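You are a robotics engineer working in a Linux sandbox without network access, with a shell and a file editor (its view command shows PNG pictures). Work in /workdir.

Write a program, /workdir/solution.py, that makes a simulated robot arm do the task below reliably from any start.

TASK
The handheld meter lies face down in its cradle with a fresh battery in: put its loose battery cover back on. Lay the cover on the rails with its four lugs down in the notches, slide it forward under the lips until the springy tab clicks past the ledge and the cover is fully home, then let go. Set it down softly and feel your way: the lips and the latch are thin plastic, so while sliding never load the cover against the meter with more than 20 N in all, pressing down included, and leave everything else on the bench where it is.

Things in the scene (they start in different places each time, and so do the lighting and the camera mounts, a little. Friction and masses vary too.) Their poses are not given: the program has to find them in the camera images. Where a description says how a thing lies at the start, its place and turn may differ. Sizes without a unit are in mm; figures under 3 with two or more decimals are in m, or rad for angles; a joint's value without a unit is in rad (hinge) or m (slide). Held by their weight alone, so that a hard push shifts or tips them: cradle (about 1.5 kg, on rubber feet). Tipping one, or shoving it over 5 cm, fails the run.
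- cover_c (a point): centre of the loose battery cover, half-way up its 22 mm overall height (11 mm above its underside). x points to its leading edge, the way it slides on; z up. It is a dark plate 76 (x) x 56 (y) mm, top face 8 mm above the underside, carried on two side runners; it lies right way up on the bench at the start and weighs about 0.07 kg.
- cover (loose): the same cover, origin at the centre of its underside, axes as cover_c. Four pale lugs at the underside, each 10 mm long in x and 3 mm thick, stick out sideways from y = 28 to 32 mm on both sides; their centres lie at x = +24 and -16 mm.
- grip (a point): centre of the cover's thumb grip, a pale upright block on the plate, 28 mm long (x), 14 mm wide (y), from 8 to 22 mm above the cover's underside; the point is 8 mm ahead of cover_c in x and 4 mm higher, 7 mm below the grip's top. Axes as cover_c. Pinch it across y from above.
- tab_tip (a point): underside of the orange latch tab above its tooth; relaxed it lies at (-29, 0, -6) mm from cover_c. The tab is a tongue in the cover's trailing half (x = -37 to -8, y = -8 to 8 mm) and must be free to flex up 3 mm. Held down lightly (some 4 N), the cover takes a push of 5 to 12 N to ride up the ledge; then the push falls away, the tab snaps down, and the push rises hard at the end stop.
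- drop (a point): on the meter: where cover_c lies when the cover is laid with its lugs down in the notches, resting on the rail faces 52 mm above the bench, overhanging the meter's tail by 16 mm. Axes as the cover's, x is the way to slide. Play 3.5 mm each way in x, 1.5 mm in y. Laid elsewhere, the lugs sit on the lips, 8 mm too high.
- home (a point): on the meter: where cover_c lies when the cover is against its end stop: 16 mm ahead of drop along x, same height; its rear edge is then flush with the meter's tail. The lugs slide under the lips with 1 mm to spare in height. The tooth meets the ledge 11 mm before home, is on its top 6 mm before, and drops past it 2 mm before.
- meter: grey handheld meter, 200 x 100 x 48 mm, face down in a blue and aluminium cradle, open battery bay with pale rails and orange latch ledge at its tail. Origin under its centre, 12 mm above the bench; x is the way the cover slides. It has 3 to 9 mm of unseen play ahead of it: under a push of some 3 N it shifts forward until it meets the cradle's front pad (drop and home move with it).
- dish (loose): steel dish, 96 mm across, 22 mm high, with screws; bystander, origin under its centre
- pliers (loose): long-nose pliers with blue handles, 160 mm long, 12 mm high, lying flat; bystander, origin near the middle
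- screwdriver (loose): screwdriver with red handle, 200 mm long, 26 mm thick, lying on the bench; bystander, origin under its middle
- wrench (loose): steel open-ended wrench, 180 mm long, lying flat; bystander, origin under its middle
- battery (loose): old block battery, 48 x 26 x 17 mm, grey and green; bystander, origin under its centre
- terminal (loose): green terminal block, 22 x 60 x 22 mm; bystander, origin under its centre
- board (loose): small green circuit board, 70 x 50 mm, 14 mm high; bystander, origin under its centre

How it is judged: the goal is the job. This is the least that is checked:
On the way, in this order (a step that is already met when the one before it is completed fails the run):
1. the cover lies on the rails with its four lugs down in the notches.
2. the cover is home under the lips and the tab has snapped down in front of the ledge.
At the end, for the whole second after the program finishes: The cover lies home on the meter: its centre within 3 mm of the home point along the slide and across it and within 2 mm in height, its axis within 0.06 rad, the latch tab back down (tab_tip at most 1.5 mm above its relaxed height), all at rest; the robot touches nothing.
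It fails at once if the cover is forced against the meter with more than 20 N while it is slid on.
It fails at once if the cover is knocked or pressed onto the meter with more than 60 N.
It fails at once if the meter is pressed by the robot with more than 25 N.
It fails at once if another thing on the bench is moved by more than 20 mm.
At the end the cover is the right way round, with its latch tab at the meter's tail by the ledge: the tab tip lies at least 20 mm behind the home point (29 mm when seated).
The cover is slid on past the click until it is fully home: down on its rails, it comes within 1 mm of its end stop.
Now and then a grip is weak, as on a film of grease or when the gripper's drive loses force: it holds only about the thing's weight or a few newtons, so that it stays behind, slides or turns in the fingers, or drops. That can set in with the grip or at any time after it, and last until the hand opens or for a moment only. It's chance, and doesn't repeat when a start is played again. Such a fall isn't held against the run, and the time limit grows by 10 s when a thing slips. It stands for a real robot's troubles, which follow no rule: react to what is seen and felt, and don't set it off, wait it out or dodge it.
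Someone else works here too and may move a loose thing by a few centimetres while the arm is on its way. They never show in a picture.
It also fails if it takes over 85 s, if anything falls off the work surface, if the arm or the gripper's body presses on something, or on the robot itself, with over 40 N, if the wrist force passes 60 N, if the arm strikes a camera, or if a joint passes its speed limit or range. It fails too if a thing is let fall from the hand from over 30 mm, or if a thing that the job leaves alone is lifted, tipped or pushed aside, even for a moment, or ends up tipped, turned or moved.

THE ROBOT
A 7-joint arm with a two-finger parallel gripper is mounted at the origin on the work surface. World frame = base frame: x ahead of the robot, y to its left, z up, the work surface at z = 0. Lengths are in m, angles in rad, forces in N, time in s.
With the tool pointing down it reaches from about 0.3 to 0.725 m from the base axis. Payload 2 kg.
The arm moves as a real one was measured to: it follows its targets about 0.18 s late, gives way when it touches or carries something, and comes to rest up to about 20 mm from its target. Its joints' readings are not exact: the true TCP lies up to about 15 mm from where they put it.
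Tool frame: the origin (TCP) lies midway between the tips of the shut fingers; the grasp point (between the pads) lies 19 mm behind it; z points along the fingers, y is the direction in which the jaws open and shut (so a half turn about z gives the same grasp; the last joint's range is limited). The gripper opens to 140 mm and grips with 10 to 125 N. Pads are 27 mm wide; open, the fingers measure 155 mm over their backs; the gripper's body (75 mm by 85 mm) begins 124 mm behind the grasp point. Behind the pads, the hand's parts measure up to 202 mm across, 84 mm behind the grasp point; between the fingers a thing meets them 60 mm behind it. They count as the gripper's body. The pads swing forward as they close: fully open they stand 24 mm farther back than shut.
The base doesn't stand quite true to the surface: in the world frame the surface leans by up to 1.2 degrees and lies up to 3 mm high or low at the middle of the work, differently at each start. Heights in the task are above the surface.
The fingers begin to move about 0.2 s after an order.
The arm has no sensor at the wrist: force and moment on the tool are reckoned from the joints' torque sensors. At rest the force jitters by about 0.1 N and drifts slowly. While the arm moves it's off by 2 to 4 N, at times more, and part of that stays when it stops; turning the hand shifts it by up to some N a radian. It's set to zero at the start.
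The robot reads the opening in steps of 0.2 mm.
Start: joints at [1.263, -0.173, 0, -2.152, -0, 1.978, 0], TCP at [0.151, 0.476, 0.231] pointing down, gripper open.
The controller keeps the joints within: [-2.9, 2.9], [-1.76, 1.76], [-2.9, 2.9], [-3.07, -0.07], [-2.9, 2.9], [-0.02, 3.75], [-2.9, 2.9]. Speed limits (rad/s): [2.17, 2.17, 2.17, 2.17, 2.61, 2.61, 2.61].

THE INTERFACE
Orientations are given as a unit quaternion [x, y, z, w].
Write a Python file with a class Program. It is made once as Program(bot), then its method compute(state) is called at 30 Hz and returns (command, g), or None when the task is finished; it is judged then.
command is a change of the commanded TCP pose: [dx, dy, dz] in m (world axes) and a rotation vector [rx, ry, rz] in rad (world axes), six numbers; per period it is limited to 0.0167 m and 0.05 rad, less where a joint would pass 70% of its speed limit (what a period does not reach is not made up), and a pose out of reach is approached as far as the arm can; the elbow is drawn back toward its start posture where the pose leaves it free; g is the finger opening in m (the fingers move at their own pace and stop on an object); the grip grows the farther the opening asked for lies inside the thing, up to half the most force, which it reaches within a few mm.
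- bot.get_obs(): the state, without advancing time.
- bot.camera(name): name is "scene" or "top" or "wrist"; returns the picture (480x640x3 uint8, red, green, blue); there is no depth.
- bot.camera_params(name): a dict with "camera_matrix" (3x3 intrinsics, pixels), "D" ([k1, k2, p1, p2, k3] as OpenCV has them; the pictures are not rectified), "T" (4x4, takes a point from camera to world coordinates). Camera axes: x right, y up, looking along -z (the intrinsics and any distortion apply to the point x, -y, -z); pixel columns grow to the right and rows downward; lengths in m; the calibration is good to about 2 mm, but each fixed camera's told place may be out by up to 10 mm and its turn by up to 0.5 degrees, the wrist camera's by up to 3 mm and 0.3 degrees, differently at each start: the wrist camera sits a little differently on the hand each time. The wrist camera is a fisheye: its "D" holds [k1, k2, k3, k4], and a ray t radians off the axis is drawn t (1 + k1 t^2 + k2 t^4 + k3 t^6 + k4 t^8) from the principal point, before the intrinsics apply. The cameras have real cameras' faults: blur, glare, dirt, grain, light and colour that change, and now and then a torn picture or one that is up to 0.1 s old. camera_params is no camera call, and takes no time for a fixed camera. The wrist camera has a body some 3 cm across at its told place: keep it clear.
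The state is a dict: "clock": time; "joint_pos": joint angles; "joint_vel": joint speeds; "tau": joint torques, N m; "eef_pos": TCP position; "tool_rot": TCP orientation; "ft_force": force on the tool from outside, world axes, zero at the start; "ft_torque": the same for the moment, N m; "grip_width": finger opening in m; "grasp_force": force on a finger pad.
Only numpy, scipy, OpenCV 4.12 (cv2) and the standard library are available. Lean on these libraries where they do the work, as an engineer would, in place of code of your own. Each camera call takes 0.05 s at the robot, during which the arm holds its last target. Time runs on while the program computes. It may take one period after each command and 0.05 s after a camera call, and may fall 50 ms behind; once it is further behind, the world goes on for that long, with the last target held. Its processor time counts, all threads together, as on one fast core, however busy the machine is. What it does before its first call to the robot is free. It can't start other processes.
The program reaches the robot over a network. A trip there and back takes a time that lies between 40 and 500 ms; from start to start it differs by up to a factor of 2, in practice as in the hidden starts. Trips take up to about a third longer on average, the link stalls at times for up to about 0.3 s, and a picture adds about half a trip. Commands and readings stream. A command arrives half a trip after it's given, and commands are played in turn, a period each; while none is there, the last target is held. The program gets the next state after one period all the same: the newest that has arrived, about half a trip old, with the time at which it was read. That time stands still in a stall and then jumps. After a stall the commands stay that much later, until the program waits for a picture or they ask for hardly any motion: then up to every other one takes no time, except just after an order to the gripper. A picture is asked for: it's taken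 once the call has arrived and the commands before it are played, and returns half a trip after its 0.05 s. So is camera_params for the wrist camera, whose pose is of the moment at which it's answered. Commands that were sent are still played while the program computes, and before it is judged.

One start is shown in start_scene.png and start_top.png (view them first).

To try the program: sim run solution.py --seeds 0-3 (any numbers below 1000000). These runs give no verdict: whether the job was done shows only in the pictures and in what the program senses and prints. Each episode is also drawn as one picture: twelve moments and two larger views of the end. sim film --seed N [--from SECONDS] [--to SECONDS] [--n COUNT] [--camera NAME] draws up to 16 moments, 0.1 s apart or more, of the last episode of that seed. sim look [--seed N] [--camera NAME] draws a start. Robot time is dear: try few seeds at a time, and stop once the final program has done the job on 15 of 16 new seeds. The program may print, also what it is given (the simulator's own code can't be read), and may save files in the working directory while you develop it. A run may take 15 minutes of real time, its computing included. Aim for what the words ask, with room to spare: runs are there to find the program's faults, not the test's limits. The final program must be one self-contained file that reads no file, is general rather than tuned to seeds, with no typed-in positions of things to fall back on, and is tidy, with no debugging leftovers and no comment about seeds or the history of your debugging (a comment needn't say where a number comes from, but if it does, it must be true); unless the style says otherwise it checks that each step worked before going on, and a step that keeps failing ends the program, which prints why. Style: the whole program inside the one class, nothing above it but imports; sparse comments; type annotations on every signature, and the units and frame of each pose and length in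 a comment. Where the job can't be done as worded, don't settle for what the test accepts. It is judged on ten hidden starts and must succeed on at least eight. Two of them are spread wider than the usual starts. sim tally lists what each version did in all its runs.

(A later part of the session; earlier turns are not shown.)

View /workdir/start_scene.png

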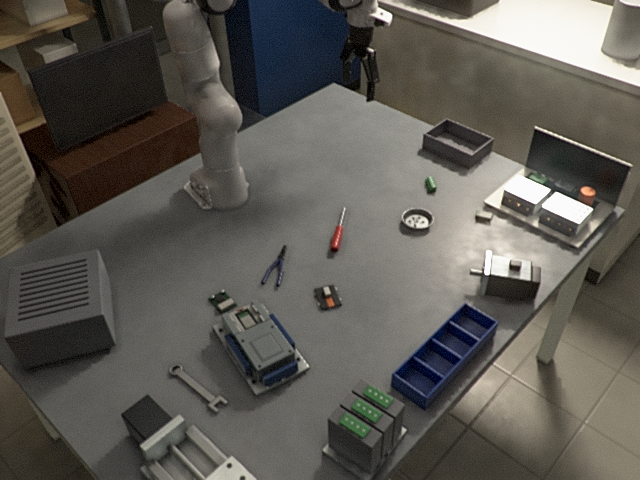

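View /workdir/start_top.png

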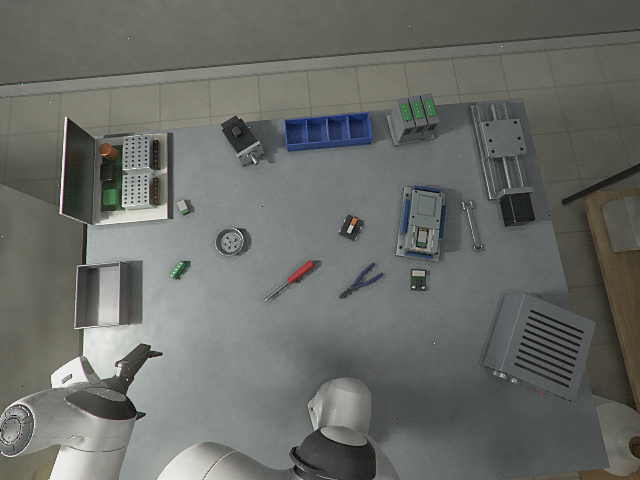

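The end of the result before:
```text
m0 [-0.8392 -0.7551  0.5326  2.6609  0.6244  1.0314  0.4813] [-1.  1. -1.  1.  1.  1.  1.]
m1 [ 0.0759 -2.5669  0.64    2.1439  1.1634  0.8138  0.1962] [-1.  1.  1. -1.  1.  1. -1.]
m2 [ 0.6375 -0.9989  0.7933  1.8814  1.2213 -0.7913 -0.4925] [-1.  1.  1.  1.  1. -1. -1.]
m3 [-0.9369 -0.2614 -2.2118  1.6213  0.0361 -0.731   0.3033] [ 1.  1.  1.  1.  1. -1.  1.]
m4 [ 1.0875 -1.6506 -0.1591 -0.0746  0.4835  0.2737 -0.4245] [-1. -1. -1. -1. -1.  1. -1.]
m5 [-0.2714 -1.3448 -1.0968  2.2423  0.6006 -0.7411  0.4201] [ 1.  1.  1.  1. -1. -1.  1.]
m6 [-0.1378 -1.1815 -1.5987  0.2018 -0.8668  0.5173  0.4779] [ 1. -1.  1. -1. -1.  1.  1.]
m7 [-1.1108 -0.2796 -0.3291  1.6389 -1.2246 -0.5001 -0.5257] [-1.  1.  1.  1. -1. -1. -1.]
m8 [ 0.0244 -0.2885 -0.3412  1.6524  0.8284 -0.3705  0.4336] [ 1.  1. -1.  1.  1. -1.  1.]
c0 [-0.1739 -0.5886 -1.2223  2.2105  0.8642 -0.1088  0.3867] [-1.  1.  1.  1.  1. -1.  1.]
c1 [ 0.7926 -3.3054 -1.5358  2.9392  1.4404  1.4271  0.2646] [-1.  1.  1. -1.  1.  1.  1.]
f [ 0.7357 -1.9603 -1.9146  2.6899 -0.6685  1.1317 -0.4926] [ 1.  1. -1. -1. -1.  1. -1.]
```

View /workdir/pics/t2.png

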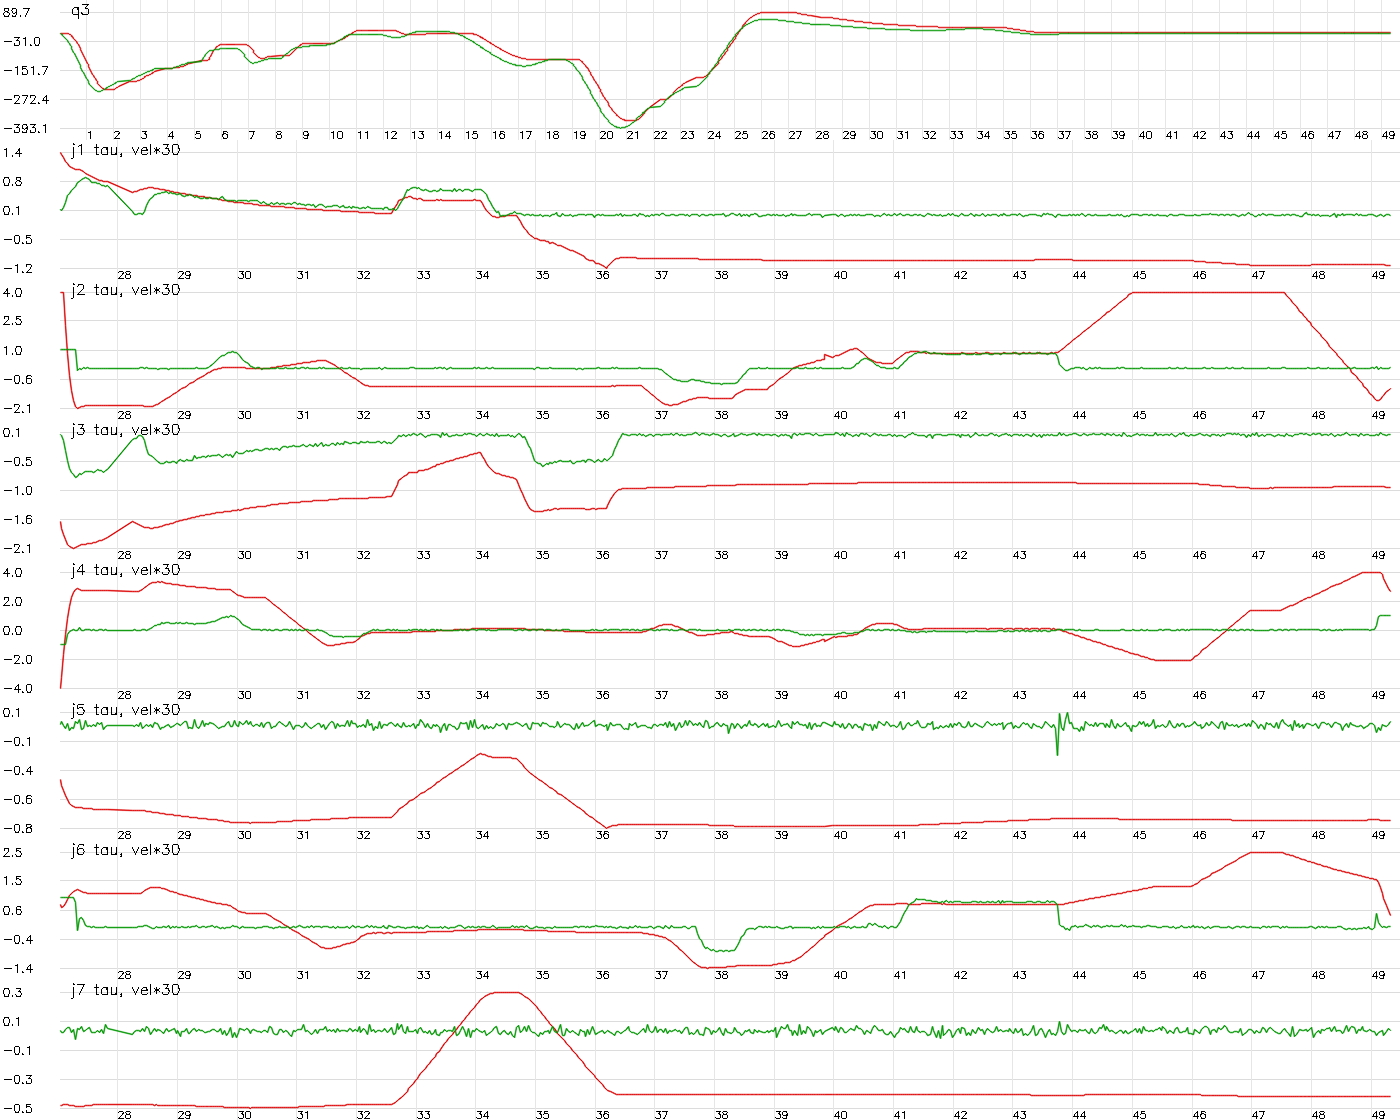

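```bash
cd /workdir; cat >> dev/ident.py <<'E'
print('----')
from scipy.ndimage import gaussian_filter1d as gf
tc=t+0 # command issue times
Js=np.array([jac(q[i],log[i]['eef_pos']) for i in range(len(t))])
v=gf(qd,1.5,axis=0);acc=np.gradient(v,axis=0)*30
ok=np.ones(len(t),bool)
for i in np.where(np.diff(t)>.1)[0]: ok[max(i-2,0):i+8]=False
for d in (3,4,5,6):
  e=np.roll(QC,d,0)-q
  a=np.einsum('nkj,nki,ni->nj',Js[:,:3],Js[:,:3],e);b=np.einsum('nkj,nki,ni->nj',Js[:,3:],Js[:,3:],e)
  av=np.einsum('nkj,nki,ni->nj',Js[:,:3],Js[:,:3],v);bv=np.einsum('nkj,nki,ni->nj',Js[:,3:],Js[:,3:],v)
  for j in (1,3,5):
    m=ok&(abs(v[:,j])>.006)&(abs(v).max(1)<.25)&(abs(acc).max(1)<.3)&(t<43.5)
    X=np.c_[-a[:,j],-b[:,j],np.sign(v[:,j]),np.ones(len(t)),v[:,j],av[:,j],bv[:,j]][m];y=Kq[j,j]*e[m,j]
    s=np.linalg.lstsq(X,y,rcond=None)[0];print(d,j+1,m.sum(),s,np.std(X@s-y))
i0,i1=np.searchsorted(t,[44.15,45.7]);i2=np.searchsorted(t,47.2)
W=np.c_[A('ft_force'),A('ft_torque')]
e=np.roll(QC,5,0)-q
for kx in (400,750):
  K=Kq+Js[i1].T@np.diag([kx]*3+[15]*3)@Js[i1]
  for i in (i0,i1): print(kx,K@e[i],-Js[i].T@(W[i]-W[i0-25]),A('tau')[i]-A('tau')[i0-25])
  print(np.linalg.inv(Js[i1]@np.linalg.inv(K)@Js[i1].T).round(0))
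E
python3 dev/ident.py | sed -n '/----/,$p'
```

```text
----
3 2 148 [ 28.1868  -1.9239   0.5789  -0.193   12.1669 -41.006    6.0737] 0.06515966545626585
3 4 101 [-179.2995   44.0442   -0.1738   -0.1509   13.3034  -64.3305   18.676 ] 0.06903562056429008
3 6 102 [201.1487   9.9663   0.7946  -0.176    8.7697 235.2715 -38.4984] 0.02501765695034773
4 2 148 [ 39.9265  -1.2616   0.5809  -0.2007  11.2953 -38.5896   6.2725] 0.05851030282148443
4 4 101 [-143.1266   38.2086   -0.0699   -0.0738   14.2714  -62.6214   19.4024] 0.06660587327498954
4 6 102 [197.2589   8.4902   0.7701  -0.178    8.4476 226.6708 -37.0163] 0.02282504155642775
5 2 148 [ 51.033   -0.5641   0.5835  -0.2072  10.3307 -37.0024   6.5989] 0.052180235522711456
5 4 101 [-66.8533  28.3913   0.1223   0.0849   8.9    -14.4699   5.037 ] 0.061749257660831475
5 6 102 [194.6906   6.8348   0.7461  -0.1791   8.1138 219.8953 -35.8605] 0.020999032522390552
6 2 148 [ 62.2199   0.157    0.5852  -0.2135   9.3489 -35.9575   6.9807] 0.04596816768054109
6 4 101 [-140.8395   38.118    -0.0628   -0.0751   10.1665  -36.6863   10.6272] 0.06122133747139057
6 6 102 [193.2901   5.0469   0.7228  -0.1796   7.7671 214.7223 -34.9892] 0.019651799042241905
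400 [-0.9959  1.8198 -0.8935 -0.4914 -0.7385  0.8945 -0.428 ] [ 0.9371  1.5634  0.9634 -1.1263  0.158   0.2087 -0.1125] [ 0.8221  1.0475  0.8806 -1.5103 -0.0601 -0.08   -0.0433]
400 [-1.0123  4.9359 -0.9029 -2.0916 -0.7422  1.3589 -0.4259] [ 1.0933  4.2152  1.1249 -1.245   0.248   2.2276 -0.0707] [ 0.8611  4.1006  1.0088 -3.005  -0.074   0.4688 -0.062 ]
[[ 859.   16. -109.   -7.  173.    2.]
 [  16.  561.   -7.  -74.    5.  -22.]
 [-109.   -7.  803.   -5.   67.    0.]
 [  -7.  -74.   -5.  197.    3.   20.]
 [ 173.    5.   67.    3.  120.    1.]
 [   2.  -22.    0.   20.    1.   25.]]
750 [-1.8332  2.8538 -1.7537 -0.9853 -0.9362  0.9446 -0.428 ] [ 0.9371  1.5634  0.9634 -1.1263  0.158   0.2087 -0.1125] [ 0.8221  1.0475  0.8806 -1.5103 -0.0601 -0.08   -0.0433]
750 [-1.8592  7.8152 -1.7733 -3.9716 -0.9439  1.1067 -0.4259] [ 1.0933  4.2152  1.1249 -1.245   0.248   2.2276 -0.0707] [ 0.8611  4.1006  1.0088 -3.005  -0.074   0.4688 -0.062 ]
[[1209.   16. -109.   -7.  173.    2.]
 [  16.  911.   -7.  -74.    5.  -22.]
 [-109.   -7. 1153.   -5.   67.    0.]
 [  -7.  -74.   -5.  197.    3.   20.]
 [ 173.    5.   67.    3.  120.    1.]
 [   2.  -22.    0.   20.    1.   25.]]
```

```bash
cd /workdir; python3 -c "
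import sys; sys.path.insert(0,'dev')
from common import *
log,sh=pickle.load(open('data/p1.pkl','rb'))
g=lambda im:np.clip((im/255.)**.8*255*1.6,0,255).astype(np.uint8)
z=lambda i,x,y,w,h,k:cv2.resize(g(sh[i][1][y:y+h,x:x+w]),None,fx=k,fy=k,interpolation=cv2.INTER_CUBIC)
save('pics/t.png',np.vstack([np.hstack([z(1,230,200,140,125,6),z(10,275,200,105,125,6)]),np.hstack([z(6,225,270,140,100,6),z(9,275,195,105,100,6)])]))
"
```

View /workdir/pics/t.png

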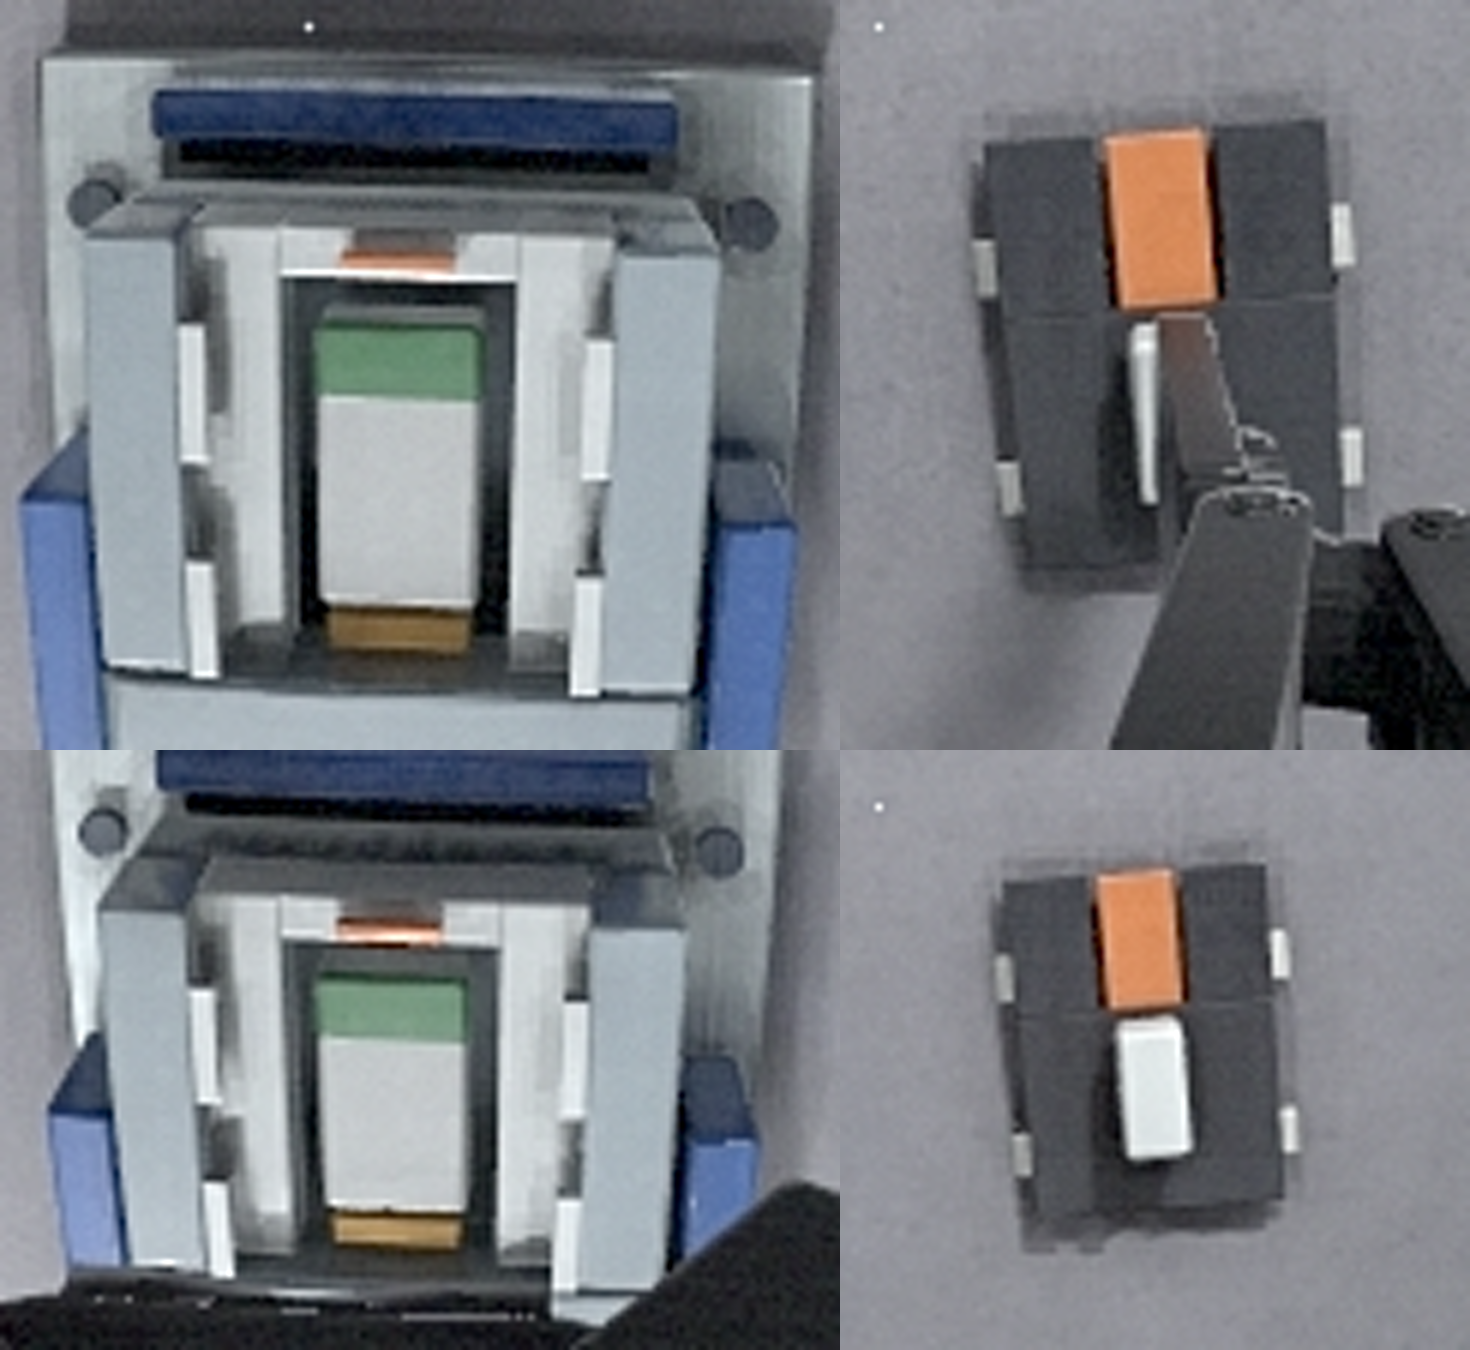

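```bash
cd /workdir; cat > dev/track.py <<'E'
from common import *
from scipy.optimize import least_squares
# (axis, position, from, to, z, rises with +axis?, channel)
METER=[('y',50,-36,34,8,0,0),('y',50,42,158,8,0,0),
('y',33.5,-22,-2,8,-1,0),('y',33.5,18,36,8,-1,0),('y',29.5,-22,-2,8,1,0),('y',29.5,18,36,8,1,0),
('y',33.5,-36,-26,8,1,0),('y',33.5,2,14,8,1,0),
('x',-23.5,30.5,32.5,8,1,0),('x',-.5,30.5,32.5,8,-1,0),('x',16.5,30.5,32.5,8,1,0),
('x',-38,35,48,8,1,0),('x',37,35,48,8,-1,0),('x',38.5,0,27,8,1,0),('x',162,0,46,8,-1,0),
('y',18.5,-28,28,0,1,0),('x',-30,0,16,0,-1,0),
('y',13,-8,24,-2,-1,0),('x',-10,0,11,-2,-1,2),('x',-22,0,11,-2,1,2),('x',26,0,11,-2,-1,0),
('y',9,-35,-33,2,-1,1),
('y',30,80,146,8,1,0),('x',77.5,0,28,8,-1,0),('x',149,0,28,8,1,0),('y',25,85,141,9,-1,0),('x',82.5,0,23,9,1,0)]
COVER=[('y',8,-35,-10,8,-1,1),('x',-37,0,6.5,8,1,1),('x',-8,0,6.5,8,-1,1),
('x',-38,11,26,8,-1,0),('x',38,0,26,8,1,0),('y',28,-36,-25,8,1,0),('y',28,-8,15,8,1,0),
('y',28,-20,-13,8,1,0),('y',28,20,27,8,1,0),('y',32,-19.5,-12.5,3,-1,0),('y',32,20.5,27.5,3,-1,0),
('x',-21,29.5,31,3,1,0),('x',-11,29.5,31,3,-1,0),('x',19,29.5,31,3,1,0),('x',29,29.5,31,3,-1,0),
('y',7,-3,20,22,-1,0),('x',22,0,5,22,-1,0)]
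CH=np.array([[.4,.4,.2],[.8,-.2,-.6],[-.7,1,-.3]])
def samples(E):
    rows=[]
    for k,(ax,c,a,b,z,sg,ch) in enumerate(E):
        for u in np.linspace(a,b,max(2,int((b-a)/2)+1)):
            for m in (1,-1):
                rows.append((u,m*c,z,0,m,0,sg,ch,k) if ax=='y' else (c,m*u,z,1,0,0,sg,ch,k))
    r=np.array(rows,float); r[:,:3]/=1e3; return r
def hand_boxes(w):
    h=w*500; f=-24*(w/.14)**2
    b=[((-15,h-1,-70),(15,h+14,f+1)),((-20,h-4,-85),(20,h+30,f-58)),((-20,0,-140),(20,h*.6+62,f-75))]
    b+=[((l[0],-u[1],l[2]),(u[0],-l[1],u[2])) for l,u in b]
    return np.array(b+[((-40,-65,-230),(40,65,-135))])/1e3
def hidden(P,eye,T,boxes):
    o=(eye-T[:3,3])@T[:3,:3]; d=(P-eye)@T[:3,:3]+1e-12
    a=(boxes[:,None,0]-o)/d; b=(boxes[:,None,1]-o)/d
    n=np.minimum(a,b).max(2); f=np.maximum(a,b).min(2)
    return ((n<f)&(n<1)&(f>0)).any(0)
def ap(T,P): return P@T[:3,:3].T+T[:3,3]
def mv(T,d):
    D=np.eye(4);D[:3,:3]=R.from_rotvec(d[3:]).as_matrix();D[:3,3]=d[:3];return T@D
def measure(img,p,S,T,rng,occ):
    P=ap(T,S[:,:3]);uv=proj(P,p,1);tg=proj(ap(T,S[:,:3]+np.cross(S[:,3:6],[0,0,1])*1e-3),p,1)-uv
    n=np.c_[-tg[:,1],tg[:,0]];n/=np.linalg.norm(n,axis=1)[:,None]
    n*=np.sign(((proj(ap(T,S[:,:3]+S[:,3:6]*1e-3),p,1)-uv)*n).sum(1))[:,None]
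    s=np.arange(-rng-1,rng+1.01,.5);g=(uv[:,None]+s[None,:,None]*n[:,None]).astype(np.float32)
    v=np.einsum('nsc,nc->ns',cv2.remap(img,g[...,0],g[...,1],cv2.INTER_CUBIC),CH[S[:,7].astype(int)])
    G=v[:,2:]-v[:,:-2];s=s[1:-1];G=np.where(S[:,6:7]==0,abs(G),G*S[:,6:7])
    pk=(G[:,1:-1]>=G[:,:-2])&(G[:,1:-1]>G[:,2:])
    sc=np.where(pk,G[:,1:-1]*np.exp(-.5*(s[1:-1]/rng)**2),0);k=sc.argmax(1)+1;i=np.arange(len(k))
    a,b,c=G[i,k-1],G[i,k],G[i,k+1];off=s[k]+.25*(a-c)/np.minimum(a-2*b+c,-1e-6)
    ok=sc.max(1)>3
    for To,bx in occ: ok&=~hidden(P,p['T'][:3,3],To,bx)
    return uv+off[:,None]*n,n,ok,b
def fit(img,p,S,T0,sig,occ,rngs=(6,4,3,2,1.5,1.5)):
    img=cv2.GaussianBlur(img.astype(np.float32),(0,0),.6);d=np.zeros(6)
    for rng in rngs:
        m,n,ok,b=measure(img,p,S,mv(T0,d),rng,occ)
        f=lambda d:((proj(ap(mv(T0,d),S[ok,:3]),p,1)-m[ok])*n[ok]).sum(1)
        r=f(d);J=np.array([(f(d+e*1e-5)-r)/1e-5 for e in np.eye(6)]).T;st=np.zeros(6)
        for it in range(5):
            w=np.minimum(b[ok]/12,1)/(1+((r+J@st)/(rng/4))**2)
            H=J.T@(J*w[:,None])+np.diag(1/sig**2);st=-np.linalg.solve(H,J.T@(w*r)+d/sig**2)
        d=d+st
    return mv(T0,d),(m,n,ok,r+J@st,H)
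def draw(img,p,S,T,info,k=5):
    uv=proj(ap(T,S[:,:3]),p,1);x0,y0=np.maximum(uv.min(0).astype(int)-10,0)
    im=cv2.resize(np.clip(img[y0:y0+230,x0:x0+150]*1.7,0,255).astype(np.uint8),None,fx=k,fy=k,interpolation=cv2.INTER_CUBIC)
    out=np.zeros((230*k,150*k,3),np.uint8);out[:im.shape[0],:im.shape[1]]=im
    for u,m,o in zip(uv,info[0],info[2]):
        cv2.circle(out,tuple(((u-[x0,y0]+.5)*k).astype(int)),1,(255,0,0) if o else (0,0,255),-1)
        if o: cv2.circle(out,tuple(((m-[x0,y0]+.5)*k).astype(int)),1,(0,255,0),-1)
    return out
def flat(x,y,z,yaw): return pose([x,y,z],R.from_euler('z',yaw).as_quat())
E
cat > dev/t1.py <<'E'
from track import *
log,sh=pickle.load(open('data/p1.pkl','rb'))
S=samples(METER);T0=flat(.433-.004,.317-.010,.058,.305);ims=[];obs=[]
c=np.array([.433,.317])+.045*np.array([np.cos(.32),np.sin(.32)]);e=np.array([np.cos(.32),np.sin(.32)])
c=c+e*(.13-626*.00025)+np.array([-e[1],e[0]])*(.08-362*.00025);T0=flat(*c,.058,.305)
for name,im,p,s in sh[:9]:
    occ=[(pose(s['eef_pos'],s['tool_rot']),hand_boxes(s['grip_width']))]
    T,info=fit(im,p,S,T0,np.array([.01,.01,.01,.05,.05,.1]),occ)
    print(name,T[:3,3]*1e3,R.from_matrix(T[:3,:3]).as_euler('xyz')*1e3,info[2].sum(),np.median(abs(info[3])),np.sqrt(np.diag(np.linalg.inv(info[4])))[3:5]*1e3)
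    ims.append(draw(im,p,S,T,info,4));obs.append((p,T,info))
save('pics/t.png',np.hstack([ims[i] for i in (1,2,3)]))
# bundle adjust edge position and height
ne=len(METER);k=S[:,8].astype(int)
def res(x):
    P=S[:,:3]+S[:,3:6]*x[k,None]*1e-3;P[:,2]+=x[ne+k]*1e-3;out=[x[:ne]*.5,x[ne:2*ne]*np.array([3 if e[4] in(8,0) else .3 for e in METER])]
    for i,(p,T,(m,n,ok,_,_)) in enumerate(obs):
        out.append(((proj(ap(mv(T,x[2*ne+6*i:][:6]*1e-3),P[ok]),p,1)-m[ok])*n[ok]).sum(1))
    return np.concatenate(out)
r=least_squares(res,np.zeros(2*ne+54),loss='soft_l1',f_scale=.3,max_nfev=25);x=r.x
kk=np.concatenate([k[o[2][2]] for o in obs]);rr=r.fun[2*ne:]
for i,e in enumerate(METER): print(e,round(e[1]+x[i],2),round(e[4]+x[ne+i],2),(kk==i).sum(),np.sqrt(np.mean(rr[kk==i]**2)).round(2))
for i,(p,T,_) in enumerate(obs):
    T=mv(T,x[2*ne+6*i:][:6]*1e-3);print(T[:3,3]*1e3,R.from_matrix(T[:3,:3]).as_euler('xyz')*1e3)
E
PYTHONPATH=dev python3 dev/t1.py
```

View /workdir/pics/t.png

```text
Traceback (most recent call last):
  File "/workdir/dev/t1.py", line 1, in <module>
    from track import *
  File "/workdir/dev/track.py", line 1, in <module>
    from common import *
  File "/workdir/dev/common.py", line 1, in <module>
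    import numpy as np, cv2, pickle, glob
ModuleNotFoundError: No module named 'cv2'
```

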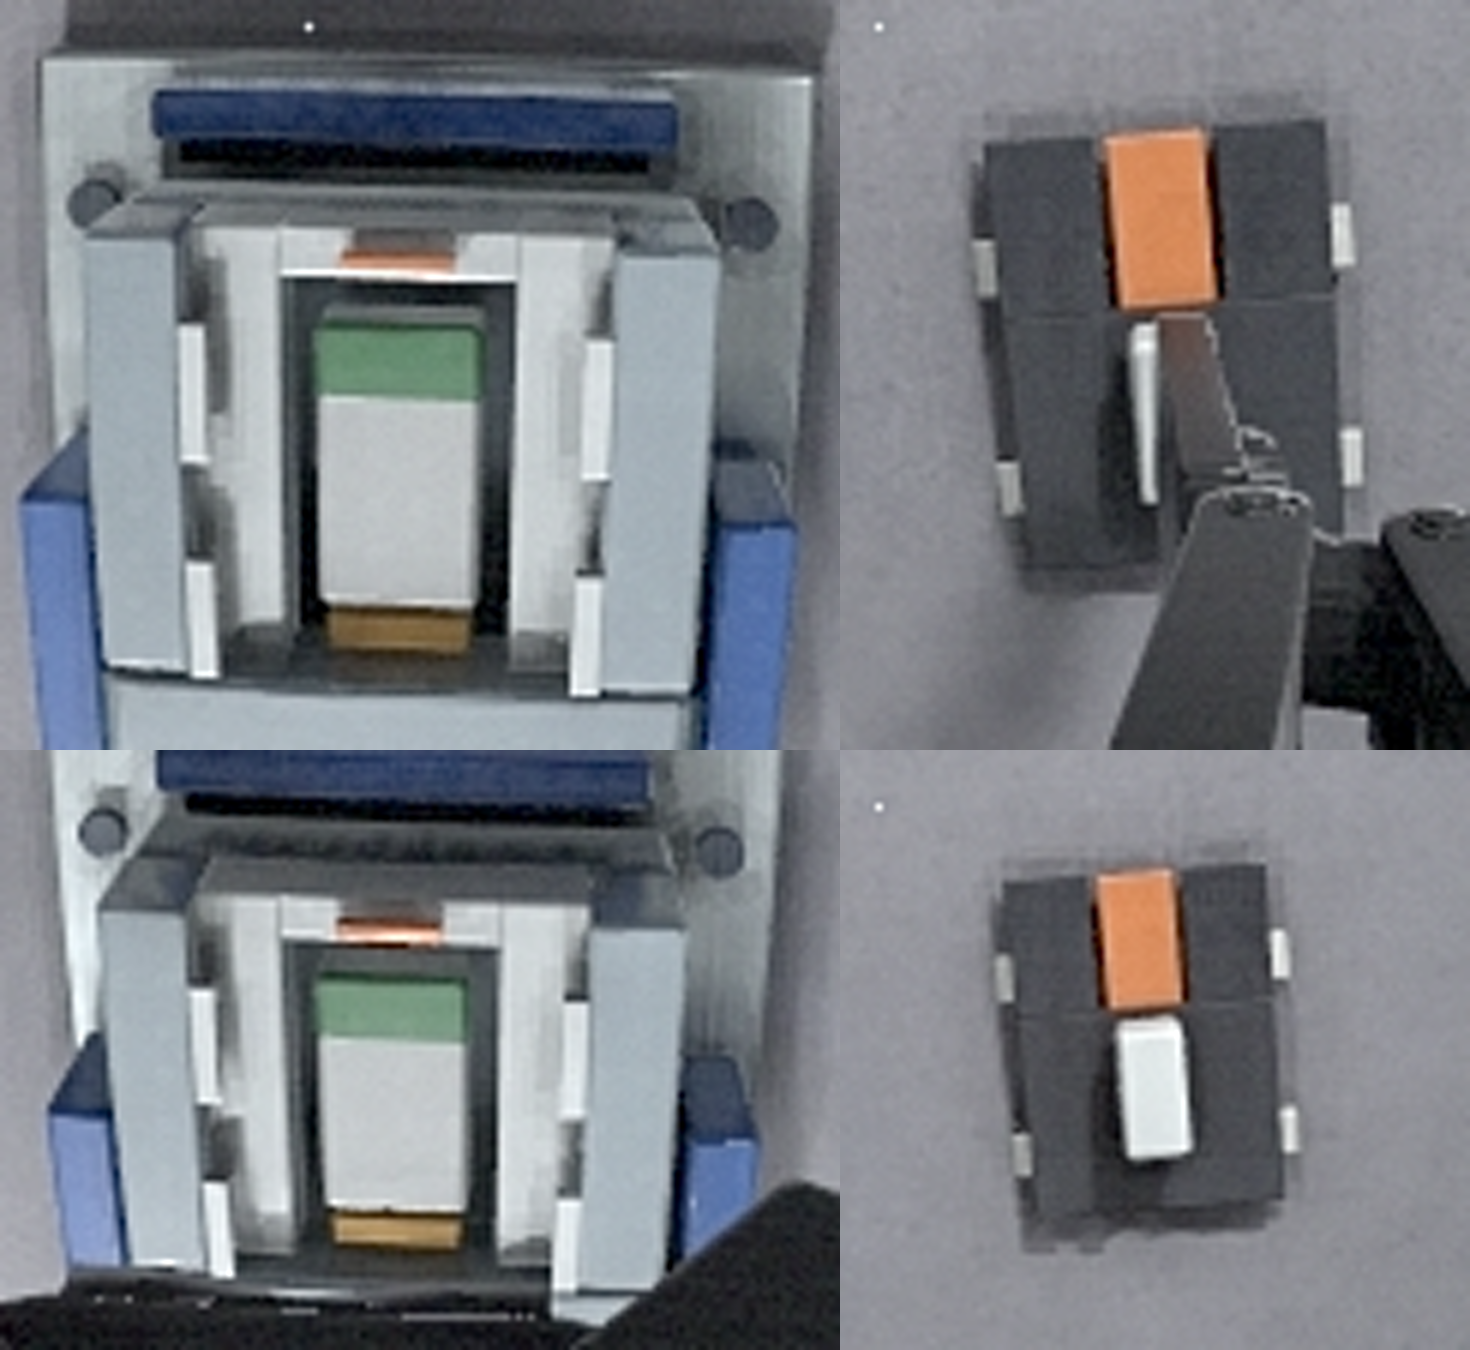

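```bash
cd /workdir; python3 dev/t1.py
```

View /workdir/pics/t.png

```text
m0 [453.7269 311.2602  60.3422] [  0.1523  31.5341 304.3141] 276 0.2668199189545699 [22.5696 29.2522]
m1 [451.6589 312.9534  60.5939] [ -0.2862  15.997  293.0016] 179 0.31381812653476093 [26.6326 27.3921]
m2 [452.242  313.4739  60.7915] [ -6.2969  30.861  303.2889] 425 0.39636703500677495 [15.1137 15.1634]
m3 [450.9631 313.7692  61.9886] [ 19.7127 -10.8424 310.8113] 399 0.34951452850184417 [ 9.9303 12.2922]
m4 [452.629  312.2131  61.5608] [-29.3271  29.8989 315.407 ] 409 0.34218005335632445 [14.4774 16.6272]
m5 [451.6332 313.2443  58.5629] [-14.1152  12.1956 299.7651] 724 0.42846047511434454 [11.1371  5.257 ]
Traceback (most recent call last):
  File "/workdir/dev/t1.py", line 8, in <module>
    T,info=fit(im,p,S,T0,np.array([.01,.01,.01,.05,.05,.1]),occ)
           ~~~^^^^^^^^^^^^^^^^^^^^^^^^^^^^^^^^^^^^^^^^^^^^^^^^^^
  File "/workdir/dev/track.py", line 57, in fit
    r=f(d);J=np.array([(f(d+e*1e-5)-r)/1e-5 for e in np.eye(6)]).T;st=np.zeros(6)
  File "/workdir/dev/track.py", line 56, in <lambda>
    f=lambda d:((proj(ap(mv(T0,d),S[ok,:3]),p,1)-m[ok])*n[ok]).sum(1)
                 ~~~~^^^^^^^^^^^^^^^^^^^^^^^^^^^
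  File "/workdir/dev/common.py", line 6, in proj
    if fish: return cv2.fisheye.projectPoints(c[None],np.zeros(3),np.zeros(3),p['camera_matrix'],p['D'])[0].reshape(-1,2)
                    ^^^^^^^^^^^^^^^^^^^^^^^^^^^^^^^^^^^^^^^^^^^^^^^^^^^^^^^^^^^^^^^^^^^^^^^^^^^^^^^^^^^^^^^^^^^^^^^
AttributeError: 'NoneType' object has no attribute 'reshape'
```

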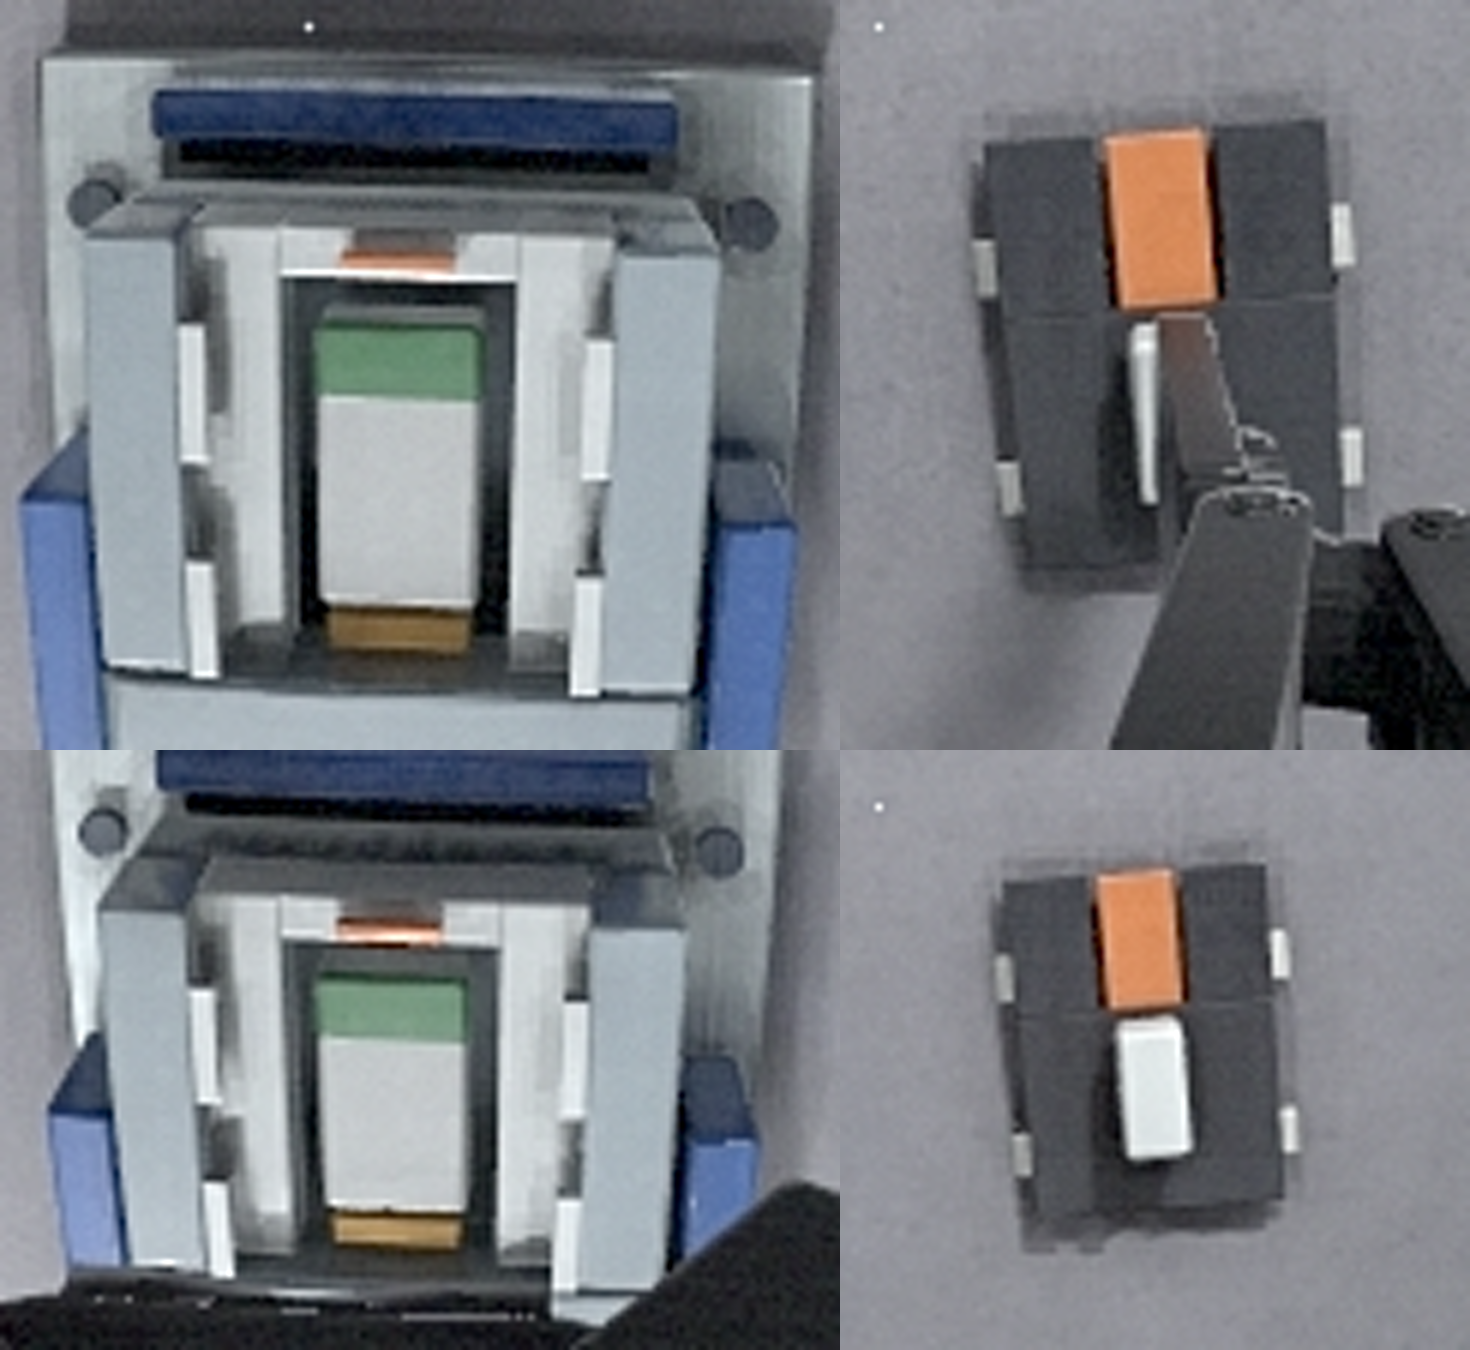

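```bash
cd /workdir; python3 - <<'E'
import re
s=open('dev/track.py').read()
a=s.index('def hand_boxes');b=s.index('def hidden')
s=s[:a]+'''def hand_boxes(w):
    h=w*500; f=-24*(w/.14)**2
    b=[((-14,h-1,f-60),(14,h+10,f+1)),((-17,h-2,f-75),(17,h+36,f-60)),((-15,h*.45,-125),(17,h*.7+45,f-75))]
    b+=[((l[0],-u[1],l[2]),(u[0],-l[1],u[2])) for l,u in b]
    return np.array(b+[((-10,-65,-200),(40,65,-140))])/1e3
'''+s[b:]
open('dev/track.py','w').write(s)
E
cat > dev/t2.py <<'E'
from track import *
log,sh=pickle.load(open('data/p1.pkl','rb'));o=[]
for i in (2,10,11):
    _,im,p,s=sh[i];U,V=np.meshgrid(np.arange(60,580),np.arange(200,440));P=back(np.c_[U.ravel(),V.ravel()],p,1,0)
    h=hidden(P,p['T'][:3,3],pose(s['eef_pos'],s['tool_rot']),hand_boxes(s['grip_width'])).reshape(U.shape)
    c=np.clip(im[200:440,60:580]*2.,0,255).astype(np.uint8);c[h,0]=160;o.append(c)
save('pics/t2.png',np.hstack(o))
E
python3 dev/t2.py; python3 dev/t1.py
```

View /workdir/pics/t.png

View /workdir/pics/t2.png

```text
m0 [454.3391 311.4205  60.13  ] [ -5.6404  17.9185 299.6402] 657 0.344564083200099 [13.4894  9.5233]
m1 [451.9493 313.2694  60.5623] [  4.4952  12.5229 309.9314] 497 0.4056880197346336 [9.795  6.8722]
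m2 [452.1714 313.4541  60.6947] [ -8.0358  19.0337 300.3772] 726 0.4266408346276742 [11.2663  4.4005]
m3 [451.2062 313.2541  60.515 ] [ -2.0997  14.9575 297.73  ] 557 0.4118964337191052 [9.1657 7.2327]
m4 [452.4111 312.7318  59.0691] [ -1.7239  24.7081 308.4568] 568 0.3559013382558358 [13.292   7.7876]
m5 [451.7004 313.3025  58.7151] [ -7.8957   7.3582 299.8898] 757 0.4064837326732313 [9.0491 4.2656]
m6 [451.7724 312.7021  62.4661] [-15.1734 -22.0579 306.4438] 324 0.3013928466076291 [15.6222 13.2475]
m7 [452.3071 314.6229  62.9342] [-31.7966  33.6069 311.8125] 644 0.30160380743551923 [8.8181 6.1441]
m8 [449.4044 313.1611  61.0008] [  4.9977  24.3129 300.9244] 547 0.36411729732572296 [8.8477 7.5369]
('y', 50, -36, 34, 8, 0, 0) 50.02 7.18 630 0.49
('y', 50, 42, 158, 8, 0, 0) 50.0 6.54 666 0.54
('y', 33.5, -22, -2, 8, -1, 0) 34.02 8.11 198 0.19
('y', 33.5, 18, 36, 8, -1, 0) 34.1 8.15 168 0.15
('y', 29.5, -22, -2, 8, 1, 0) 29.89 8.09 198 0.17
('y', 29.5, 18, 36, 8, 1, 0) 29.69 8.03 168 0.17
('y', 33.5, -36, -26, 8, 1, 0) 34.33 7.85 104 0.3
('y', 33.5, 2, 14, 8, 1, 0) 34.35 7.98 117 0.32
('x', -23.5, 30.5, 32.5, 8, 1, 0) -23.87 8.03 36 0.15
('x', -0.5, 30.5, 32.5, 8, -1, 0) -0.7 7.98 36 0.32
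('x', 16.5, 30.5, 32.5, 8, 1, 0) 16.33 8.04 36 0.2
('x', -38, 35, 48, 8, 1, 0) -37.33 8.31 125 0.53
('x', 37, 35, 48, 8, -1, 0) 37.47 7.64 112 0.19
('x', 38.5, 0, 27, 8, 1, 0) 39.89 7.89 224 0.34
('x', 162, 0, 46, 8, -1, 0) 161.65 8.0 70 0.15
('y', 18.5, -28, 28, 0, 1, 0) 19.06 0.37 522 0.17
('x', -30, 0, 16, 0, -1, 0) -30.27 -0.26 162 0.49
('y', 13, -8, 24, -2, -1, 0) 13.04 -1.83 305 0.28
('x', -10, 0, 11, -2, -1, 2) -10.1 -1.97 107 0.14
('x', -22, 0, 11, -2, 1, 2) -21.97 -2.51 106 0.22
('x', 26, 0, 11, -2, -1, 0) 27.27 -2.13 108 0.16
('y', 9, -35, -33, 2, -1, 1) 8.99 3.28 36 0.2
('y', 30, 80, 146, 8, 1, 0) 30.56 7.97 326 0.23
('x', 77.5, 0, 28, 8, -1, 0) 76.85 8.05 215 0.18
('x', 149, 0, 28, 8, 1, 0) 147.48 8.06 80 0.19
('y', 25, 85, 141, 9, -1, 0) 24.78 8.91 273 0.23
('x', 82.5, 0, 23, 9, 1, 0) 82.75 9.58 149 0.17
[454.6447 311.3626  58.2256] [ -9.323  -10.3579 301.2535]
[452.3781 313.2959  59.0465] [  1.4116  -7.2928 307.8714]
[452.3269 313.2784  58.493 ] [ -5.6893  -9.721  304.1383]
[451.7134 312.6178  58.3436] [  1.2667 -13.2257 304.657 ]
[452.2961 312.9374  57.1141] [ -9.4409  -5.2252 306.1913]
[451.4363 312.9929  58.0163] [ -7.8306 -10.019  302.4521]
[453.05   312.9179  59.868 ] [ -3.8117 -11.5987 307.4537]
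[451.9983 315.6158  59.0305] [ -6.1625  -5.4144 305.9852]
[449.4096 312.0993  58.1186] [ -7.3546  -9.7499 305.9973]
```

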